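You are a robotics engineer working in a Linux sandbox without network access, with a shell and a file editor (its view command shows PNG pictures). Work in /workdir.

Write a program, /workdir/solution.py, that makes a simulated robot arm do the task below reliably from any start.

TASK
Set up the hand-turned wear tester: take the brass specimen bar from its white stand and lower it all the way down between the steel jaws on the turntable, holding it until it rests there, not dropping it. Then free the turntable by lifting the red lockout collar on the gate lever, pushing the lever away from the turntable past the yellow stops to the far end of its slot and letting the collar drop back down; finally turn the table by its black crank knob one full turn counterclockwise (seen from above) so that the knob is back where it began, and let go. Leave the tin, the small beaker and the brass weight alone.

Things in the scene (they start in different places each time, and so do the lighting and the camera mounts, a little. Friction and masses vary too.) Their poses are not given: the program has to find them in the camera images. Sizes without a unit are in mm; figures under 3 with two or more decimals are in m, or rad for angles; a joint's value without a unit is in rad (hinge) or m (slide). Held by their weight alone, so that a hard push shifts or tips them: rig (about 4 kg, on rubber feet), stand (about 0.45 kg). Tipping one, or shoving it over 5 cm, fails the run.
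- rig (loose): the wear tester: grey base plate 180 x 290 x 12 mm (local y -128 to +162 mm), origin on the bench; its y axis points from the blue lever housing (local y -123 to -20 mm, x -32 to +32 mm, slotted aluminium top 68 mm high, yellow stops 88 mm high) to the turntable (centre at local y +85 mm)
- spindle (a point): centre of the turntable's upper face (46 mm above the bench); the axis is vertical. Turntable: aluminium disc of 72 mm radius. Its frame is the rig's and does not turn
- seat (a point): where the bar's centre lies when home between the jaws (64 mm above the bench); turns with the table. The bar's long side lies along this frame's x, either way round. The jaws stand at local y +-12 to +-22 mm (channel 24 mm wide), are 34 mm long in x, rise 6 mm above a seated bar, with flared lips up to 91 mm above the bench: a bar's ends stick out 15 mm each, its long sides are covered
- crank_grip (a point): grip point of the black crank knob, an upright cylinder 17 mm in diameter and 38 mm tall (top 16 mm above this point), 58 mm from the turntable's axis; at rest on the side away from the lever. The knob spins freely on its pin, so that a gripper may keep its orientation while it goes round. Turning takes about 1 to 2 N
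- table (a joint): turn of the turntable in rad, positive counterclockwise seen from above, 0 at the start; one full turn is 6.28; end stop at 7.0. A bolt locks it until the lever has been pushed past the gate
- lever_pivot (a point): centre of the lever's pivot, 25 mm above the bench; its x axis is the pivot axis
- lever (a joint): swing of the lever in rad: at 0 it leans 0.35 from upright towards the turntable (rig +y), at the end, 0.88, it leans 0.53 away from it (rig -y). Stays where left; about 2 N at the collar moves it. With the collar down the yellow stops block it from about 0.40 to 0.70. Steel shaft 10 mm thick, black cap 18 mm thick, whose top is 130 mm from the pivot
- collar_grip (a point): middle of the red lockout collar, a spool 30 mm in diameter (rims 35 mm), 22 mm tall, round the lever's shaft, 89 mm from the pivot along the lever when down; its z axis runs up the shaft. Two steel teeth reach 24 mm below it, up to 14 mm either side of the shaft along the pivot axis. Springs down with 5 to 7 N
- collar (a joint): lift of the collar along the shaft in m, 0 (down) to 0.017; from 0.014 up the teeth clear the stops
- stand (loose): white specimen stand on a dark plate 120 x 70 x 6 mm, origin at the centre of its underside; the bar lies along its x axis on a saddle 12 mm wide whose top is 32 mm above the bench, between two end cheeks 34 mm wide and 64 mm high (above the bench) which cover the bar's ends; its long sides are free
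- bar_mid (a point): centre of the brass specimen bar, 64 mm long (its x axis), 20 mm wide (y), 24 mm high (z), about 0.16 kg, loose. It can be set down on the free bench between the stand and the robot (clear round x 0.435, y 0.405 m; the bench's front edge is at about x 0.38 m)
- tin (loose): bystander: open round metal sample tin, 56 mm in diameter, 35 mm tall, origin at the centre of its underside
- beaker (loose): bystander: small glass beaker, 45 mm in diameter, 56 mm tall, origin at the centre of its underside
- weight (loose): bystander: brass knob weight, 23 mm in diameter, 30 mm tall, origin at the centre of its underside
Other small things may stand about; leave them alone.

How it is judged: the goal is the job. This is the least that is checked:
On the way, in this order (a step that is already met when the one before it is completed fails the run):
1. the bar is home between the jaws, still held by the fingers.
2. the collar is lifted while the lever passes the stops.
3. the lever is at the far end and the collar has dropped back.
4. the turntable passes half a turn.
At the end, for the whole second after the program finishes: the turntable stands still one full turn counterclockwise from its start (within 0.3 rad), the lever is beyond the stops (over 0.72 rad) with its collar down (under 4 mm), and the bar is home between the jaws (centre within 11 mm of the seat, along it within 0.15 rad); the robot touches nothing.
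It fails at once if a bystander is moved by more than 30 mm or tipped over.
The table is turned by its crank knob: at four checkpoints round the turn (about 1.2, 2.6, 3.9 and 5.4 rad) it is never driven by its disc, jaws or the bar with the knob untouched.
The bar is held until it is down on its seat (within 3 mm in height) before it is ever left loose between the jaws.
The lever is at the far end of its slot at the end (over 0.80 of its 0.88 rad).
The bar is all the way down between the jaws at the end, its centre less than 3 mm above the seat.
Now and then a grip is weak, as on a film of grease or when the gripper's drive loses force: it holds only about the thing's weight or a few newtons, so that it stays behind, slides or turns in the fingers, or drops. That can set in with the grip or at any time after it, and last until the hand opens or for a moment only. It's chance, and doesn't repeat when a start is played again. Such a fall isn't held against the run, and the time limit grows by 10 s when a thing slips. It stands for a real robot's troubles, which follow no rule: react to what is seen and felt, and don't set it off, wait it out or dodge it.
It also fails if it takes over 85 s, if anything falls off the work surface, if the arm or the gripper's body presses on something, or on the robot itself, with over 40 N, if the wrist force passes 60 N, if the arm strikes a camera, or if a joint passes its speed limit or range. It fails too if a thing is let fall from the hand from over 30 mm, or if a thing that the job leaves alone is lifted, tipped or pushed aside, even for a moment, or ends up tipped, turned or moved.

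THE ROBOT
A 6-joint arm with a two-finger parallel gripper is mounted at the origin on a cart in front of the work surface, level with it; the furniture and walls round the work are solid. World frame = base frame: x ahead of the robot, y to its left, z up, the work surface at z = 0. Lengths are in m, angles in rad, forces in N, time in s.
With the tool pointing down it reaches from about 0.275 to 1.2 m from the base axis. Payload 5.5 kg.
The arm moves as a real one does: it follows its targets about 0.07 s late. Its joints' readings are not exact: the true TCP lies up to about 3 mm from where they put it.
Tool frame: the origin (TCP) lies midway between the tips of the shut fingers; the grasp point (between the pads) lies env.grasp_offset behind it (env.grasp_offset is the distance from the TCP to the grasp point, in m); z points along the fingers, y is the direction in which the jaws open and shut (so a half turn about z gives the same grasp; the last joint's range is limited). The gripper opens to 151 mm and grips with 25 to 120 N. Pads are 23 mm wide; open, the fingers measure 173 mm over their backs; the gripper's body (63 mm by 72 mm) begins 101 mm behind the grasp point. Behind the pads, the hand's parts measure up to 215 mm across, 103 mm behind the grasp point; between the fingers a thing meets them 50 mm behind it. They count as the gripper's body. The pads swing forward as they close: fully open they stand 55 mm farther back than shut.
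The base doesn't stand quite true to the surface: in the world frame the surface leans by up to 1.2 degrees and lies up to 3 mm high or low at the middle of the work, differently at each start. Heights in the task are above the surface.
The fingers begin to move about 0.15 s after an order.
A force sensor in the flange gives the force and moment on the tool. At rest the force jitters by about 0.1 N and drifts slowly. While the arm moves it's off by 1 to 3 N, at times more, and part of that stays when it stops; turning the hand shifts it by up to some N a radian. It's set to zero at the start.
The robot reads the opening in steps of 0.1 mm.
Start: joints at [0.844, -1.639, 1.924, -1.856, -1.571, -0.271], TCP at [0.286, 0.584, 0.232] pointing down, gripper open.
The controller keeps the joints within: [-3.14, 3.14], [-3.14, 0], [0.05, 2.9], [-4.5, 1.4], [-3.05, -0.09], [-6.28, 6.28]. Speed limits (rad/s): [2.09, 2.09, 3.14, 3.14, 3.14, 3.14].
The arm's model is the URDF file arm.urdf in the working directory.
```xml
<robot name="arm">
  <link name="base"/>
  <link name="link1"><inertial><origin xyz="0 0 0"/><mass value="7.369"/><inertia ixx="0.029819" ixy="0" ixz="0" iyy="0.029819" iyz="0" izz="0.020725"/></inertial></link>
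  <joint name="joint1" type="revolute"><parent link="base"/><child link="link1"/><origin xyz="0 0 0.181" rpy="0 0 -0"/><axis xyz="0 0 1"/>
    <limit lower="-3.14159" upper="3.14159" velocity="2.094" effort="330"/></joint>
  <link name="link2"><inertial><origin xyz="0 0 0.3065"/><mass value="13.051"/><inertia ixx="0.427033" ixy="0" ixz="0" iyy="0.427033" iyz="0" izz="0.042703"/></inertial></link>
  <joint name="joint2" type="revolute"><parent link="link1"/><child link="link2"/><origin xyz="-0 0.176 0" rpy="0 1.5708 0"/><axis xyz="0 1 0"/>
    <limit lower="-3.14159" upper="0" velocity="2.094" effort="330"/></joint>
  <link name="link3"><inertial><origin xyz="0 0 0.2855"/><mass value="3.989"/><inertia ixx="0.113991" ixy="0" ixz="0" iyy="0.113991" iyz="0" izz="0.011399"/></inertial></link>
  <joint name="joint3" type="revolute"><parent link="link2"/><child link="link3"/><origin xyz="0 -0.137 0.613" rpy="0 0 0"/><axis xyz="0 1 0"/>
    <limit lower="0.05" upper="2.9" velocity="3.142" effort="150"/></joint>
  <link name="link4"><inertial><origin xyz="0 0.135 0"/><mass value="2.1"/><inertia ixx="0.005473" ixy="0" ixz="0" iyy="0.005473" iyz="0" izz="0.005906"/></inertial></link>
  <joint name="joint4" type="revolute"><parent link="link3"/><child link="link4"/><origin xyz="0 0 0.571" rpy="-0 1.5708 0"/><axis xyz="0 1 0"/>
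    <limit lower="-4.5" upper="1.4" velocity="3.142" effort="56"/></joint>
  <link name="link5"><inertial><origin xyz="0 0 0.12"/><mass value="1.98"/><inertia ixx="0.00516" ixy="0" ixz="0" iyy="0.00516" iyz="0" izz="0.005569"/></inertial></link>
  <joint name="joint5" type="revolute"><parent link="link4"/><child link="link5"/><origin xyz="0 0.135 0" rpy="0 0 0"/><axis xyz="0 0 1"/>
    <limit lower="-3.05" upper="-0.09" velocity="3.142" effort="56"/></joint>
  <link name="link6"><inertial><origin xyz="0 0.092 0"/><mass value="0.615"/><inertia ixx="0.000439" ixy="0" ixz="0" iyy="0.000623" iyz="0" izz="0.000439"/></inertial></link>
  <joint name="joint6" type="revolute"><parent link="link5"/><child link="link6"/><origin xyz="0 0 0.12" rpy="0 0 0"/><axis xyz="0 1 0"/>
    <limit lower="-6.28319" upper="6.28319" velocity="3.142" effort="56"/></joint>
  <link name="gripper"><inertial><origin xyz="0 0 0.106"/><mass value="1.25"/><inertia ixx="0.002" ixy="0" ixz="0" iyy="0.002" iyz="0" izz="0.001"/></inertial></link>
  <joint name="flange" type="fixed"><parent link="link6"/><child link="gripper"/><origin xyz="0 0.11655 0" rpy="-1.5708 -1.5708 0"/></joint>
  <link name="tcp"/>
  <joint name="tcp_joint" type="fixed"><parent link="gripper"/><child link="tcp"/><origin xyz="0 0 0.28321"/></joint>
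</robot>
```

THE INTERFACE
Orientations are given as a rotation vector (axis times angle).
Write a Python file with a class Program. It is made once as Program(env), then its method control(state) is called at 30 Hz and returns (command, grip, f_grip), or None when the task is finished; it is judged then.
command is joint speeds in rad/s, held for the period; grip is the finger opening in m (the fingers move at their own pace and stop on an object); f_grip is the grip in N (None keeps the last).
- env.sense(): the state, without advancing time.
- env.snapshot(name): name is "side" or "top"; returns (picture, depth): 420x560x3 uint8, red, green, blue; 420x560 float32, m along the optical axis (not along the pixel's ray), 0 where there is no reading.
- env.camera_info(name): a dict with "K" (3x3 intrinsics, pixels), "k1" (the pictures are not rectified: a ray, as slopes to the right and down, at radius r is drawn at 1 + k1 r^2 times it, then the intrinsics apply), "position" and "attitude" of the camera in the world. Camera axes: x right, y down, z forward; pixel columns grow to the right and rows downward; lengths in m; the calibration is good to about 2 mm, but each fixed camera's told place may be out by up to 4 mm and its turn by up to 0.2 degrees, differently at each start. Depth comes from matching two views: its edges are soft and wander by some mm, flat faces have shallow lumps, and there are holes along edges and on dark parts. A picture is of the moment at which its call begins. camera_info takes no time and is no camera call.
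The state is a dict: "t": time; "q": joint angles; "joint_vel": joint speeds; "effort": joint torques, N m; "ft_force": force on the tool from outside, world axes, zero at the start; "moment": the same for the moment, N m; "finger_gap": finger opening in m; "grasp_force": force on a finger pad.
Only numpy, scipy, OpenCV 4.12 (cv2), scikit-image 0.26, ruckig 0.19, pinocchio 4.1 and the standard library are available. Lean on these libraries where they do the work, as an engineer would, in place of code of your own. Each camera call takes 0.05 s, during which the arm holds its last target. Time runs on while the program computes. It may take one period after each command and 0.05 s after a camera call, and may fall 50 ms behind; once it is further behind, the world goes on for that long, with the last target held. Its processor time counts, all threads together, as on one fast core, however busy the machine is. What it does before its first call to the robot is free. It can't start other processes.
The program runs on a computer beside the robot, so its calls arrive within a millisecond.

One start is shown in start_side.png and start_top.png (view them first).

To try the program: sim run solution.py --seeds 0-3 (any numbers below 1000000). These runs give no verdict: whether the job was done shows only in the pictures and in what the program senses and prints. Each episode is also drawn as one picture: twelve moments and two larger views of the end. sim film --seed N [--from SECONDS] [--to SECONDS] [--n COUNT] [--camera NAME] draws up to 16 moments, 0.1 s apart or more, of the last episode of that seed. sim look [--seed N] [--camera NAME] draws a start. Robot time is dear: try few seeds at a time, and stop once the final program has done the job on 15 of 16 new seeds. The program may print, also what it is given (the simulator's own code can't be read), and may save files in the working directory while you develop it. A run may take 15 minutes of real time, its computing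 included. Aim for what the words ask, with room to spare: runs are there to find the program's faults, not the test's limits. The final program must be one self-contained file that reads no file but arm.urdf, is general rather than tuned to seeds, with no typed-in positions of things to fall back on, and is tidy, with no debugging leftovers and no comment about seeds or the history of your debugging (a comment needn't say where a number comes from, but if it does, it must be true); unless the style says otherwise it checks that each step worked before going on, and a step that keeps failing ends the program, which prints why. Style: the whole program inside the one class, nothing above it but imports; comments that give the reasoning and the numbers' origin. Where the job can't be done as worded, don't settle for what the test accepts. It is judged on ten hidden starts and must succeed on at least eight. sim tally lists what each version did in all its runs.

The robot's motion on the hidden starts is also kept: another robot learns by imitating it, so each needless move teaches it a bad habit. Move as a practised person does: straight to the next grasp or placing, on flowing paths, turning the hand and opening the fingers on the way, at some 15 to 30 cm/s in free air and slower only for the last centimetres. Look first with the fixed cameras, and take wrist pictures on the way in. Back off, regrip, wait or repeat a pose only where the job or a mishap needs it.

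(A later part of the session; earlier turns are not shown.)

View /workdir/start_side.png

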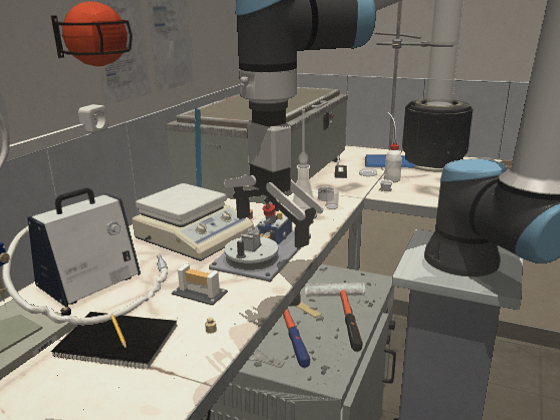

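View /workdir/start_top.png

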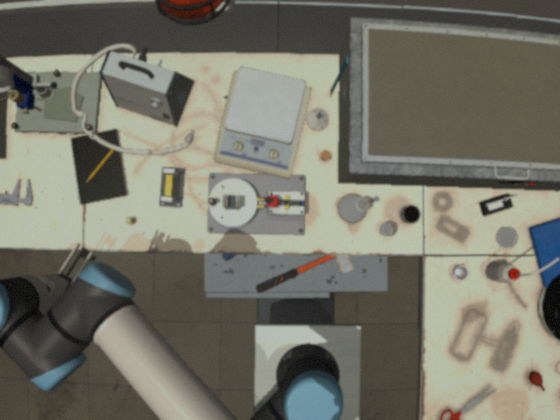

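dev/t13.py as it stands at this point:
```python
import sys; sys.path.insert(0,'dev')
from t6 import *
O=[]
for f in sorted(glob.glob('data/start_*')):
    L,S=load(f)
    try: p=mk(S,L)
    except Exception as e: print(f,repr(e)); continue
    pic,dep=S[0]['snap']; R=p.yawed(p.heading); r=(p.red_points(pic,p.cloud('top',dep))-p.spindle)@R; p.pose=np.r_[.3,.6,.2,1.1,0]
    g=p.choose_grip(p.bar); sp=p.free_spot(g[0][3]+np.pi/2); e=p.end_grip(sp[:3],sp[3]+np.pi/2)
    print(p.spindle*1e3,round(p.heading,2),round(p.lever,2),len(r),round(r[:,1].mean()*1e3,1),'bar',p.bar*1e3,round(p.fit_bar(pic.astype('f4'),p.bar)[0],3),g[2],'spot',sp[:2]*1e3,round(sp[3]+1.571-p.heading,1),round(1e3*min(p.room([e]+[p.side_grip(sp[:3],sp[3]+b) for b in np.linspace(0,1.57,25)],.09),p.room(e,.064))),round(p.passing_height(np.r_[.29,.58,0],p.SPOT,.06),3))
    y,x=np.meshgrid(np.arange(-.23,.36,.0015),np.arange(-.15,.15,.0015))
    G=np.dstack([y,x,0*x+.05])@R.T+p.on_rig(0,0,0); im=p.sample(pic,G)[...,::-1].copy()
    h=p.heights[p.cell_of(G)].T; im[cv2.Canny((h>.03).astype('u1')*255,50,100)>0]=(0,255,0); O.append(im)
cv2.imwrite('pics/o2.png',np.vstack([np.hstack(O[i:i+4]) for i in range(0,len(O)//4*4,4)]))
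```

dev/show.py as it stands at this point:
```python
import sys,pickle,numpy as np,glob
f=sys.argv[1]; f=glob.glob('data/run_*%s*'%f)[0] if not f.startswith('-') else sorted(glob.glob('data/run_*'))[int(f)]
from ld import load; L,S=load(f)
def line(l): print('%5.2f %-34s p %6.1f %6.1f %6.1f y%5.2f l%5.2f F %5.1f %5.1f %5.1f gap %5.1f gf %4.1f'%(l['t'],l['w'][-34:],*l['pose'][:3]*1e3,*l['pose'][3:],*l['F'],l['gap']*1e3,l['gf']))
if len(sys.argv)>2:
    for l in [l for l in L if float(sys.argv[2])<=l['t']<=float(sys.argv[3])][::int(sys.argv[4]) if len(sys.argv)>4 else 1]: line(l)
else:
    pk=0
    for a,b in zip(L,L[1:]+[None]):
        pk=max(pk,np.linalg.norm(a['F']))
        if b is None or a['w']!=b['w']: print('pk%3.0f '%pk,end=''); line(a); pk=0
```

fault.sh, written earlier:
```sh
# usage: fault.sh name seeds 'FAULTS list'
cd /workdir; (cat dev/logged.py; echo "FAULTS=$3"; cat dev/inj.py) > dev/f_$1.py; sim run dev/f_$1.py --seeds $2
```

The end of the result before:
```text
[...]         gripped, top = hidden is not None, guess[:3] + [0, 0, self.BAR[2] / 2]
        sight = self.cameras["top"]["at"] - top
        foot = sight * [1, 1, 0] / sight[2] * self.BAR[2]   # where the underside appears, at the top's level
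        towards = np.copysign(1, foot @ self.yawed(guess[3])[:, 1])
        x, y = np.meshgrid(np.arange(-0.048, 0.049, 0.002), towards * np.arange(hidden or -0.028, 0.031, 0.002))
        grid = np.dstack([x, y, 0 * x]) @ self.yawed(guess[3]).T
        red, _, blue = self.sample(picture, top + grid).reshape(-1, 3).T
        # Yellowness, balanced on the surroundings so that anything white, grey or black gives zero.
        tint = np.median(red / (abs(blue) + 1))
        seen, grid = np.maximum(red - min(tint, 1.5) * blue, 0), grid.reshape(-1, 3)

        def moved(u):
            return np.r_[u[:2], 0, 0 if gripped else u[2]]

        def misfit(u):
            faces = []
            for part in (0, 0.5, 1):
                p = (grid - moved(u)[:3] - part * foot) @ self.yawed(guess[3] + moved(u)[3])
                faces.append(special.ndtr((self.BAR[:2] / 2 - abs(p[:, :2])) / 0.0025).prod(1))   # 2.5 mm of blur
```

```bash
cd /workdir && sed -n 900,915p solution.py; awk 'length>120{print FILENAME": "FNR": "length}' dev/head.py dev/task.py dev/see.py; python3 -m pyflakes solution.py 2>&1 | head; cat dev/fault.sh; python3 dev/t13.py 2>&1 | tail -26; sim tally
```

```text
                faces.append(special.ndtr((self.BAR[:2] / 2 - abs(p[:, :2])) / 0.0025).prod(1))   # 2.5 mm of blur
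            # The side may be anything from black to half as bright as the top.
            basis = np.c_[faces[0], faces[0] + np.max(faces, 0)]
            return basis @ nnls(basis, seen)[0] - seen

        limits = np.array([0.006, 0.006] if gripped else [0.008, 0.008, 0.3])
        fit = least_squares(misfit, 0.01 * limits, bounds=(-limits, limits), x_scale=limits, max_nfev=15, ftol=1e-3)
        return (2 * fit.cost + 1e3) / (seen @ seen + 1e3), guess + moved(fit.x)   # the constant rejects a blank

    @staticmethod
    def yawed(angle):
        c, s = np.cos(angle), np.sin(angle)
        return np.array([[c, -s, 0], [s, c, 0], [0, 0, 1]])
dev/task.py: 37: 121
dev/see.py: 62: 122
dev/see.py: 68: 124
dev/see.py: 200: 123
# usage: fault.sh name seeds 'FAULTS list'
cd /workdir; (cat dev/logged.py; echo "FAULTS=$3"; cat dev/inj.py) > dev/f_$1.py; sim run dev/f_$1.py --seeds $2
[530.1 216.5  46. ] 1.38 0.13 74 0.0 bar [  572.7   411.     44.  -2904.1] 0.006 0.05 spot [425. 405.] 0.0 25 0.0
[479.  216.5  46. ] 1.71 0.05 97 1.2 bar [  570.4   411.     44.  -3037.5] 0.006 0.05 spot [425. 405.] 0.0 23 0.0
[494.4 226.2  46. ] 1.49 0.08 72 0.4 bar [  566.5   417.2    44.  -3098.6] 0.005 0.05 spot [425. 390.] 0.0 21 0.0
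[518.1 223.9  46. ] 1.49 0.14 77 3.0 bar [ 533.7  419.9   44.  2991.8] 0.005 0.05 spot [435. 360.] 0.0 25 0.064
[525.2 226.4  46. ] 1.41 0.08 97 -0.2 bar [  542.3   421.8    44.  -3190.6] 0.007 0.05 spot [435. 360.] 0.0 26 0.006
[490.2 212.3  46. ] 1.45 0.16 101 2.0 bar [  542.6   427.1    44.  -2914.1] 0.017 0.05 spot [425. 375.] 0.0 23 0.006
[500.2 215.2  46. ] 1.66 0.14 90 -0.0 bar [  553.3   398.8    44.  -2864.8] 0.009 0.05 spot [425. 420.] 0.0 13 0.006
[510.3 246.6  46. ] 1.56 0.12 100 0.1 bar [  552.5   412.5    44.  -3110.4] 0.004 0.05 spot [425. 390.] -0.3 21 0.006
[523.1 221.4  46. ] 1.5 0.11 101 0.0 bar [  541.8   398.5    44.  -2902.6] 0.011 0.05 spot [425. 360.] -0.3 21 0.006
[505.4 227.4  46. ] 1.51 0.06 97 0.7 bar [  554.5   400.3    44.  -3145.3] 0.011 0.05 spot [425. 360.] 0.0 21 0.006
[477.3 203.6  46. ] 1.63 0.14 98 -0.1 bar [  566.    399.2    44.  -2849.9] 0.022 0.05 spot [425. 420.] 0.0 22 0.0
[513.7 236.4  46. ] 1.46 0.15 92 1.5 bar [ 525.6  423.6   44.  3084. ] 0.011 0.05 spot [425. 360.] 0.0 22 0.064
[498.3 236.4  46. ] 1.38 0.0 106 0.9 bar [ 534.3  419.4   44.  3015. ] 0.006 0.05 spot [425. 375.] 0.0 15 0.064
[480.  208.6  46. ] 1.61 0.07 82 0.7 bar [ 556.2  433.4   44.  2948.3] 0.002 0.05 spot [425. 390.] 0.0 23 0.006
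[498.2 202.5  46. ] 1.65 0.08 96 0.9 bar [ 552.2  415.4   44.  3135.3] 0.005 0.05 spot [425. 360.] 0.0 23 0.006
[498.3 222.4  46. ] 1.7 0.0 99 1.4 bar [ 530.2  402.2   44.  3066.6] 0.01 0.05 spot [425. 360.] 0.0 2 0.064
[467.9 236.   46. ] 1.74 0.0 100 1.1 bar [  553.    419.5    44.  -3132.4] 0.003 0.05 spot [425. 390.] 0.0 8 0.006
[520.5 208.2  46. ] 1.51 0.07 86 -0.4 bar [ 550.5  411.4   44.  3064.5] 0.012 0.05 spot [425. 360.] 0.0 24 0.006
[528. 238.  46.] 1.45 0.04 106 -0.0 bar [  551.1   402.1    44.  -2879.8] 0.005 0.05 spot [425. 360.] 0.0 17 0.006
[536.2 232.5  46. ] 1.41 0.11 95 -0.2 bar [ 566.   405.    44.  2864.8] 0.008 0.05 spot [425. 390.] 0.0 20 0.0
[507.2 207.3  46. ] 1.4 0.06 98 0.8 bar [  569.1   416.     44.  -3016.1] 0.004 0.05 spot [425. 405.] 0.0 23 0.0
[502.  208.2  46. ] 1.6 0.14 73 2.0 bar [ 554.8  418.6   44.  3077.7] 0.016 0.05 spot [435. 360.] 0.0 21 0.006
[522.2 205.7  46. ] 1.44 0.0 105 0.1 bar [ 540.7  429.7   44.  2998.4] 0.007 0.05 spot [435. 375.] 0.0 21 0.006
[521.8 204.7  46. ] 1.44 0.13 76 0.1 bar [ 563.4  413.1   44.  2891.8] 0.007 0.05 spot [425. 390.] 0.0 23 0.0
versions 1-6: 12 runs
version 7, dev/cal.py: 3 runs, on seeds 1-3; peak wrist force 16 N, highest fall 0 mm, largest shift of a thing to be left alone 0 mm
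version 8, dev/logged.py: 4 runs, on seeds 1-4; peak wrist force 27 N, highest fall 0 mm, largest shift of a thing to be left alone 0 mm
version 9, dev/f_b.py: 1 runs, on seeds 6; peak wrist force 23 N, highest fall 8 mm, largest shift of a thing to be left alone 1 mm
version 10, dev/f_a.py: 1 runs, on seeds 5; peak wrist force 63 N, highest fall 15 mm, largest shift of a thing to be left alone 0 mm
version 11, dev/f_c.py: 1 runs, on seeds 7; peak wrist force 17 N, highest fall 59 mm, largest shift of a thing to be left alone 0 mm
version 12, dev/f_a.py: 1 runs, on seeds 5; peak wrist force 21 N, highest fall 11 mm, largest shift of a thing to be left alone 0 mm
version 13, dev/f_b.py: 1 runs, on seeds 6; peak wrist force 17 N, highest fall 6 mm, largest shift of a thing to be left alone 0 mm
version 14, dev/f_c.py: 1 runs, on seeds 8; peak wrist force 17 N, highest fall 66 mm, largest shift of a thing to be left alone 0 mm
version 15, dev/f_a.py: 1 runs, on seeds 9; peak wrist force 28 N, highest fall 15 mm, largest shift of a thing to be left alone 0 mm
version 16, dev/f_b.py: 1 runs, on seeds 10; peak wrist force 22 N, highest fall 57 mm, largest shift of a thing to be left alone 0 mm
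version 17, dev/f_c.py: 1 runs, on seeds 11; peak wrist force 15 N, highest fall 24 mm, largest shift of a thing to be left alone 0 mm
version 18, dev/cap2.py: 24 runs, on seeds 100-123; peak wrist force 0 N, highest fall 0 mm, largest shift of a thing to be left alone 0 mm
The program as it stands hasn't run.
```

```bash
cd /workdir && sim run dev/logged.py --seeds 115-116; sim run dev/logged.py --seeds 108
```

```text
seed 115: ran (29.17 s, 0.19 s of it while the program computed)
  peaks (forces smoothed over 0.04 s; joint_speed as a share of its limit): {'wrist_N': 14.16, 'joint_speed': 0.63}
  printed:
    100805
    12.2 s, loading the bar: the bar was not felt to reach its seat.
    Done in 27.8 s.
    shift [-1.2  0.1  4.2] lever 0.88 spindle [0.498 0.222 0.046] 1.7
seed 116: ran (28.74 s, 0.17 s of it while the program computed)
  peaks (forces smoothed over 0.04 s; joint_speed as a share of its limit): {'wrist_N': 17.75, 'joint_speed': 0.63}
  printed:
    890915
    8.6 s, loading the bar: the grip went weak.
    Done in 27.3 s.
    shift [-2.  -2.   3.6] lever 0.88 spindle [0.468 0.236 0.046] 1.74
seed 115 drawn, picture: /workdir/pics/film_54_115.png
seed 116 drawn, picture: /workdir/pics/film_54_116.png
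2 run
seed 108: ran (27.2 s, 0.15 s of it while the program computed)
  peaks (forces smoothed over 0.04 s; joint_speed as a share of its limit): {'wrist_N': 15.23, 'joint_speed': 0.63}
  printed:
    255960
    Done in 25.8 s.
    shift [-1.3  3.   3.4] lever 0.88 spindle [0.523 0.221 0.046] 1.5
seed 108 drawn, picture: /workdir/pics/film_55_108.png
1 run
```

```bash
cd /workdir && python3 dev/show.py 100805; python3 dev/show.py 100805 10.3 14.5 2
```

View /workdir/pics/film_54_115.png

```text
pk  3  2.62 ad_bar/bring_to_bench/reach/follow p  530.2  402.2   39.4 y-0.07 l 0.00 F   0.5   0.3  -0.1 gap  50.0 gf  0.0
pk  7  3.38 load_bar/bring_to_bench/close      p  529.7  401.9   43.6 y-0.07 l 0.00 F  -0.9   0.5   2.5 gap  18.4 gf 25.2
pk  2  5.81 ing_to_bench/set_down/carry/follow p  424.5  359.7   10.9 y 0.13 l 0.00 F  -0.8  -1.1   0.3 gap  18.4 gf 24.9
pk 11  5.88 o_bench/set_down/carry/follow/halt p  424.5  359.7   11.4 y 0.13 l 0.00 F  -2.9  -1.5  11.0 gap  18.4 gf 26.2
pk  2  6.11 ar/bring_to_bench/set_down/release p  424.5  359.7   11.4 y 0.13 l 0.00 F  -0.7  -0.9   1.8 gap  24.8 gf  0.0
pk  2  7.38 load_bar/turn_round_bar/follow     p  424.5  359.7    3.5 y 1.70 l 0.00 F   0.4   0.2  -0.5 gap  90.0 gf  0.0
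pk 10  8.01 load_bar/close                     p  424.1  359.6    3.5 y 1.70 l 0.00 F   1.6  -0.0   4.1 gap  62.6 gf 42.2
pk  5 12.19 load_bar/press_home/carry/follow   p  497.1  222.5   50.5 y 1.70 l 0.00 F  -1.1   0.2   1.8 gap  63.7 gf 12.9
pk  3 12.39 release                            p  497.1  222.5   50.5 y 1.70 l 0.00 F  -0.7   0.7   0.8 gap  65.1 gf  0.0
pk  1 12.76 load_bar/reach/follow              p  497.1  222.5   55.5 y 1.70 l 0.00 F   0.3  -0.1  -0.7 gap  84.7 gf  0.0
pk  8 13.39 load_bar/close                     p  497.1  222.5   55.5 y 1.70 l 0.00 F  -1.0   0.5   5.4 gap  62.6 gf 41.9
pk  5 13.43 load_bar/press_home/carry/follow   p  497.1  222.5   55.4 y 1.70 l 0.00 F  -0.8   0.2   5.3 gap  62.6 gf 41.9
pk  6 13.49 d_bar/press_home/carry/follow/halt p  497.1  222.5   55.5 y 1.70 l 0.00 F  -0.9   0.3   5.3 gap  62.6 gf 41.9
pk  5 13.72 load_bar/press_home/release        p  497.1  222.5   55.5 y 1.70 l 0.00 F   0.1   0.6  -0.1 gap  69.0 gf  0.0
pk  3 15.26 throw_lever/follow                 p  513.1   97.6  101.5 y 1.70 l 0.78 F   0.3  -1.1   0.1 gap  55.0 gf  0.0
pk 17 15.96 throw_lever/close                  p  514.0   97.7  101.5 y 1.70 l 0.78 F  -6.2   6.3  12.7 gap  31.6 gf 38.8
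pk 15 17.12 throw_lever/lift_collar/follow     p  513.2  104.0  119.1 y 1.70 l 0.78 F   4.2  -2.3  -7.4 gap  31.4 gf 40.9
pk 16 17.19 hrow_lever/lift_collar/follow/halt p  513.2  103.8  118.7 y 1.70 l 0.78 F   6.7  -4.4 -13.6 gap  31.3 gf 41.6
pk 13 19.49 throw_lever/swing_lever/follow     p  523.7   24.9  103.3 y 1.70 l-0.13 F  -2.6  11.0  -2.8 gap  31.3 gf 42.6
pk 14 19.56 hrow_lever/swing_lever/follow/halt p  523.6   25.4  103.8 y 1.70 l-0.12 F  -3.2  14.0   0.4 gap  31.3 gf 42.9
pk 14 19.79 throw_lever/release                p  523.6   25.4  103.8 y 1.70 l-0.12 F  -0.2   1.6   0.8 gap  37.7 gf  0.0
pk  3 21.94 turn_table/reach/follow            p  489.8  280.0   67.7 y 1.70 l 0.00 F  -0.4  -0.3  -0.6 gap  40.0 gf  0.0
pk  6 22.61 turn_table/close                   p  489.8  280.0   67.7 y 1.70 l 0.00 F  -0.6  -0.2   4.0 gap  14.7 gf 29.6
pk  7 26.68 turn_table/follow                  p  489.8  280.3   67.7 y 1.70 l 0.00 F   1.5  -0.5   2.1 gap  14.7 gf 30.9
pk  7 26.91 turn_table/release                 p  489.8  280.3   67.7 y 1.70 l 0.00 F  -0.3   0.3  -0.6 gap  21.0 gf  0.0
pk  2 27.74 turn_table/follow                  p  489.8  280.3  127.7 y 1.70 l 0.00 F  -0.2  -0.6   0.5 gap  40.0 gf  0.0
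10.32 load_bar/press_home/carry/follow   p  497.1  222.5   76.7 y 1.70 l 0.00 F  -0.2   1.0  -0.9 gap  63.6 gf 12.9
10.39 load_bar/press_home/carry/follow   p  497.1  222.5   75.1 y 1.70 l 0.00 F  -0.4   0.9  -0.2 gap  63.6 gf 12.9
10.46 load_bar/press_home/carry/follow   p  497.1  222.5   73.4 y 1.70 l 0.00 F  -0.6   1.1  -0.1 gap  63.6 gf 12.9
10.53 load_bar/press_home/carry/follow   p  497.1  222.5   71.7 y 1.70 l 0.00 F  -0.6   1.1  -0.0 gap  63.6 gf 12.9
10.59 load_bar/press_home/carry/follow   p  497.1  222.5   70.1 y 1.70 l 0.00 F  -0.4   1.0  -0.2 gap  63.6 gf 12.9
10.66 load_bar/press_home/carry/follow   p  497.1  222.5   68.4 y 1.70 l 0.00 F  -0.2   1.1  -0.8 gap  63.6 gf 12.9
10.72 load_bar/press_home/carry/follow   p  497.1  222.5   66.7 y 1.70 l 0.00 F   0.1   1.0  -1.1 gap  63.6 gf 12.9
10.79 load_bar/press_home/carry/follow   p  497.1  222.5   65.1 y 1.70 l 0.00 F  -0.3   1.1  -0.5 gap  63.6 gf 12.9
10.86 load_bar/press_home/carry/follow   p  497.1  222.5   63.4 y 1.70 l 0.00 F  -0.2   0.7  -0.5 gap  63.6 gf 12.9
10.93 load_bar/press_home/carry/follow   p  497.1  222.5   61.7 y 1.70 l 0.00 F  -0.4   0.9  -0.7 gap  63.6 gf 12.9
10.99 load_bar/press_home/carry/follow   p  497.1  222.5   60.1 y 1.70 l 0.00 F  -0.5   0.6  -0.4 gap  63.6 gf 12.9
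11.06 load_bar/press_home/carry/follow   p  497.1  222.5   58.8 y 1.70 l 0.00 F  -0.4   0.8  -0.5 gap  63.6 gf 12.9
11.12 load_bar/press_home/carry/follow   p  497.1  222.5   57.6 y 1.70 l 0.00 F  -0.3   0.7  -0.6 gap  63.6 gf 12.9
11.19 load_bar/press_home/carry/follow   p  497.1  222.5   56.8 y 1.70 l 0.00 F  -0.2   0.4  -0.8 gap  63.6 gf 12.9
11.26 load_bar/press_home/carry/follow   p  497.1  222.5   56.2 y 1.70 l 0.00 F  -0.1   0.4  -0.5 gap  63.6 gf 12.9
11.32 load_bar/press_home/carry/follow   p  497.1  222.5   55.6 y 1.70 l 0.00 F  -0.6   0.4  -0.7 gap  63.6 gf 12.9
11.39 load_bar/press_home/carry/follow   p  497.1  222.5   55.1 y 1.70 l 0.00 F  -0.6   0.3  -0.4 gap  63.6 gf 12.9
11.46 load_bar/press_home/carry/follow   p  497.1  222.5   54.6 y 1.70 l 0.00 F  -0.9   0.6  -0.5 gap  63.6 gf 12.9
11.53 load_bar/press_home/carry/follow   p  497.1  222.5   54.0 y 1.70 l 0.00 F  -1.2   0.4   1.7 gap  63.7 gf 12.4
11.59 load_bar/press_home/carry/follow   p  497.1  222.5   53.5 y 1.70 l 0.00 F  -1.3   0.5   1.8 gap  63.7 gf 12.6
11.66 load_bar/press_home/carry/follow   p  497.1  222.5   53.0 y 1.70 l 0.00 F  -1.3   0.5   1.9 gap  63.7 gf 12.8
11.72 load_bar/press_home/carry/follow   p  497.1  222.5   52.4 y 1.70 l 0.00 F  -1.1   0.5   2.1 gap  63.7 gf 13.0
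11.79 load_bar/press_home/carry/follow   p  497.1  222.5   51.9 y 1.70 l 0.00 F  -1.1   0.7   1.9 gap  63.7 gf 13.2
11.86 load_bar/press_home/carry/follow   p  497.1  222.5   51.4 y 1.70 l 0.00 F  -0.9   0.8   2.2 gap  63.7 gf 13.4
11.93 load_bar/press_home/carry/follow   p  497.1  222.5   51.0 y 1.70 l 0.00 F  -0.9   0.7   2.3 gap  63.7 gf 12.9
11.99 load_bar/press_home/carry/follow   p  497.1  222.5   50.7 y 1.70 l 0.00 F  -1.1   0.6   2.4 gap  63.7 gf 12.9
12.06 load_bar/press_home/carry/follow   p  497.1  222.5   50.5 y 1.70 l 0.00 F  -1.1   0.3   2.3 gap  63.7 gf 12.9
12.12 load_bar/press_home/carry/follow   p  497.1  222.5   50.5 y 1.70 l 0.00 F  -0.9   0.4   1.9 gap  63.7 gf 12.9
12.19 load_bar/press_home/carry/follow   p  497.1  222.5   50.5 y 1.70 l 0.00 F  -1.1   0.2   1.8 gap  63.7 gf 12.9
12.26 release                            p  497.1  222.5   50.5 y 1.70 l 0.00 F  -1.1   0.6   2.2 gap  63.7 gf 12.9
12.32 release                            p  497.1  222.5   50.5 y 1.70 l 0.00 F  -1.0   0.4   2.0 gap  63.7 gf 12.9
12.39 release                            p  497.1  222.5   50.5 y 1.70 l 0.00 F  -0.7   0.7   0.8 gap  65.1 gf  0.0
12.46 load_bar/reach/follow              p  497.1  222.5   50.7 y 1.70 l 0.00 F   0.1  -0.1   0.1 gap  75.3 gf  0.0
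12.53 load_bar/reach/follow              p  497.1  222.5   51.7 y 1.70 l 0.00 F   0.2  -0.1  -0.2 gap  84.2 gf  0.0
12.59 load_bar/reach/follow              p  497.1  222.5   53.4 y 1.70 l 0.00 F  -0.0   0.1  -0.3 gap  84.6 gf  0.0
12.66 load_bar/reach/follow              p  497.1  222.5   54.8 y 1.70 l 0.00 F  -0.1  -0.3  -0.5 gap  84.7 gf  0.0
12.72 load_bar/reach/follow              p  497.1  222.5   55.4 y 1.70 l 0.00 F  -0.0   0.1  -0.8 gap  84.7 gf  0.0
12.79 load_bar/close                     p  497.1  222.5   55.5 y 1.70 l 0.00 F   0.0   0.0   0.0 gap  84.7 gf  0.0
12.86 load_bar/close                     p  497.1  222.5   55.5 y 1.70 l 0.00 F   0.0  -0.3  -0.2 gap  84.7 gf  0.0
12.93 load_bar/close                     p  497.1  222.5   55.5 y 1.70 l 0.00 F  -0.1   0.0  -0.3 gap  84.7 gf  0.0
12.99 load_bar/close                     p  497.1  222.5   55.5 y 1.70 l 0.00 F   0.1   0.1  -0.4 gap  78.3 gf  0.0
13.06 load_bar/close                     p  497.1  222.5   55.5 y 1.70 l 0.00 F   0.3   0.3  -0.1 gap  70.6 gf  0.0
13.12 load_bar/close                     p  497.1  222.5   55.5 y 1.70 l 0.00 F   0.1   0.1  -0.2 gap  68.4 gf  0.0
13.19 load_bar/close                     p  497.1  222.5   55.5 y 1.70 l 0.00 F   0.3   0.4  -0.2 gap  66.3 gf  0.0
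13.26 load_bar/close                     p  497.1  222.5   55.5 y 1.70 l 0.00 F   0.2   0.3  -0.3 gap  64.4 gf  0.0
13.32 load_bar/close                     p  497.1  222.5   55.5 y 1.70 l 0.00 F  -1.5  -0.1   8.0 gap  63.0 gf 30.4
13.39 load_bar/close                     p  497.1  222.5   55.5 y 1.70 l 0.00 F  -1.0   0.5   5.4 gap  62.6 gf 41.9
13.46 d_bar/press_home/carry/follow/halt p  497.1  222.5   55.5 y 1.70 l 0.00 F  -0.7   0.4   5.5 gap  62.6 gf 41.9
13.53 load_bar/press_home/release        p  497.1  222.5   55.5 y 1.70 l 0.00 F  -0.8   0.3   5.3 gap  62.6 gf 41.9
13.59 load_bar/press_home/release        p  497.1  222.5   55.5 y 1.70 l 0.00 F  -0.7   0.4   5.3 gap  62.6 gf 41.9
13.66 load_bar/press_home/release        p  497.1  222.5   55.5 y 1.70 l 0.00 F  -0.9   0.3   5.2 gap  62.6 gf 41.9
13.72 load_bar/press_home/release        p  497.1  222.5   55.5 y 1.70 l 0.00 F   0.1   0.6  -0.1 gap  69.0 gf  0.0
13.79 throw_lever/follow                 p  497.1  222.5   55.7 y 1.70 l 0.00 F   0.0   0.1   0.0 gap  77.6 gf  0.0
13.86 throw_lever/follow                 p  497.1  222.5   57.0 y 1.70 l 0.01 F   0.1  -0.2  -0.4 gap  78.0 gf  0.0
13.93 throw_lever/follow                 p  497.1  222.5   60.6 y 1.70 l 0.03 F   0.3  -1.1  -0.7 gap  78.0 gf  0.0
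13.99 throw_lever/follow                 p  497.1  222.5   67.3 y 1.70 l 0.06 F   0.3  -1.5  -1.1 gap  78.0 gf  0.0
14.06 throw_lever/follow                 p  497.2  222.3   76.6 y 1.70 l 0.11 F   0.5  -1.1  -0.0 gap  78.0 gf  0.0
14.12 throw_lever/follow                 p  497.3  221.0   86.3 y 1.70 l 0.16 F   0.4  -1.3   0.3 gap  78.0 gf  0.0
14.19 throw_lever/follow                 p  497.7  217.6   94.1 y 1.70 l 0.22 F   0.0   2.1   0.7 gap  78.0 gf  0.0
14.26 throw_lever/follow                 p  498.5  211.7   98.9 y 1.70 l 0.27 F   0.4   2.6   1.1 gap  78.0 gf  0.0
14.32 throw_lever/follow                 p  499.5  203.5  101.0 y 1.70 l 0.31 F  -0.4   1.3   1.8 gap  76.5 gf  0.0
14.39 throw_lever/follow                 p  500.8  194.0  101.5 y 1.70 l 0.36 F   0.0   0.6   1.1 gap  66.3 gf  0.0
14.46 throw_lever/follow                 p  502.0  184.1  101.5 y 1.70 l 0.40 F  -0.1   0.3  -0.4 gap  56.1 gf  0.0
```

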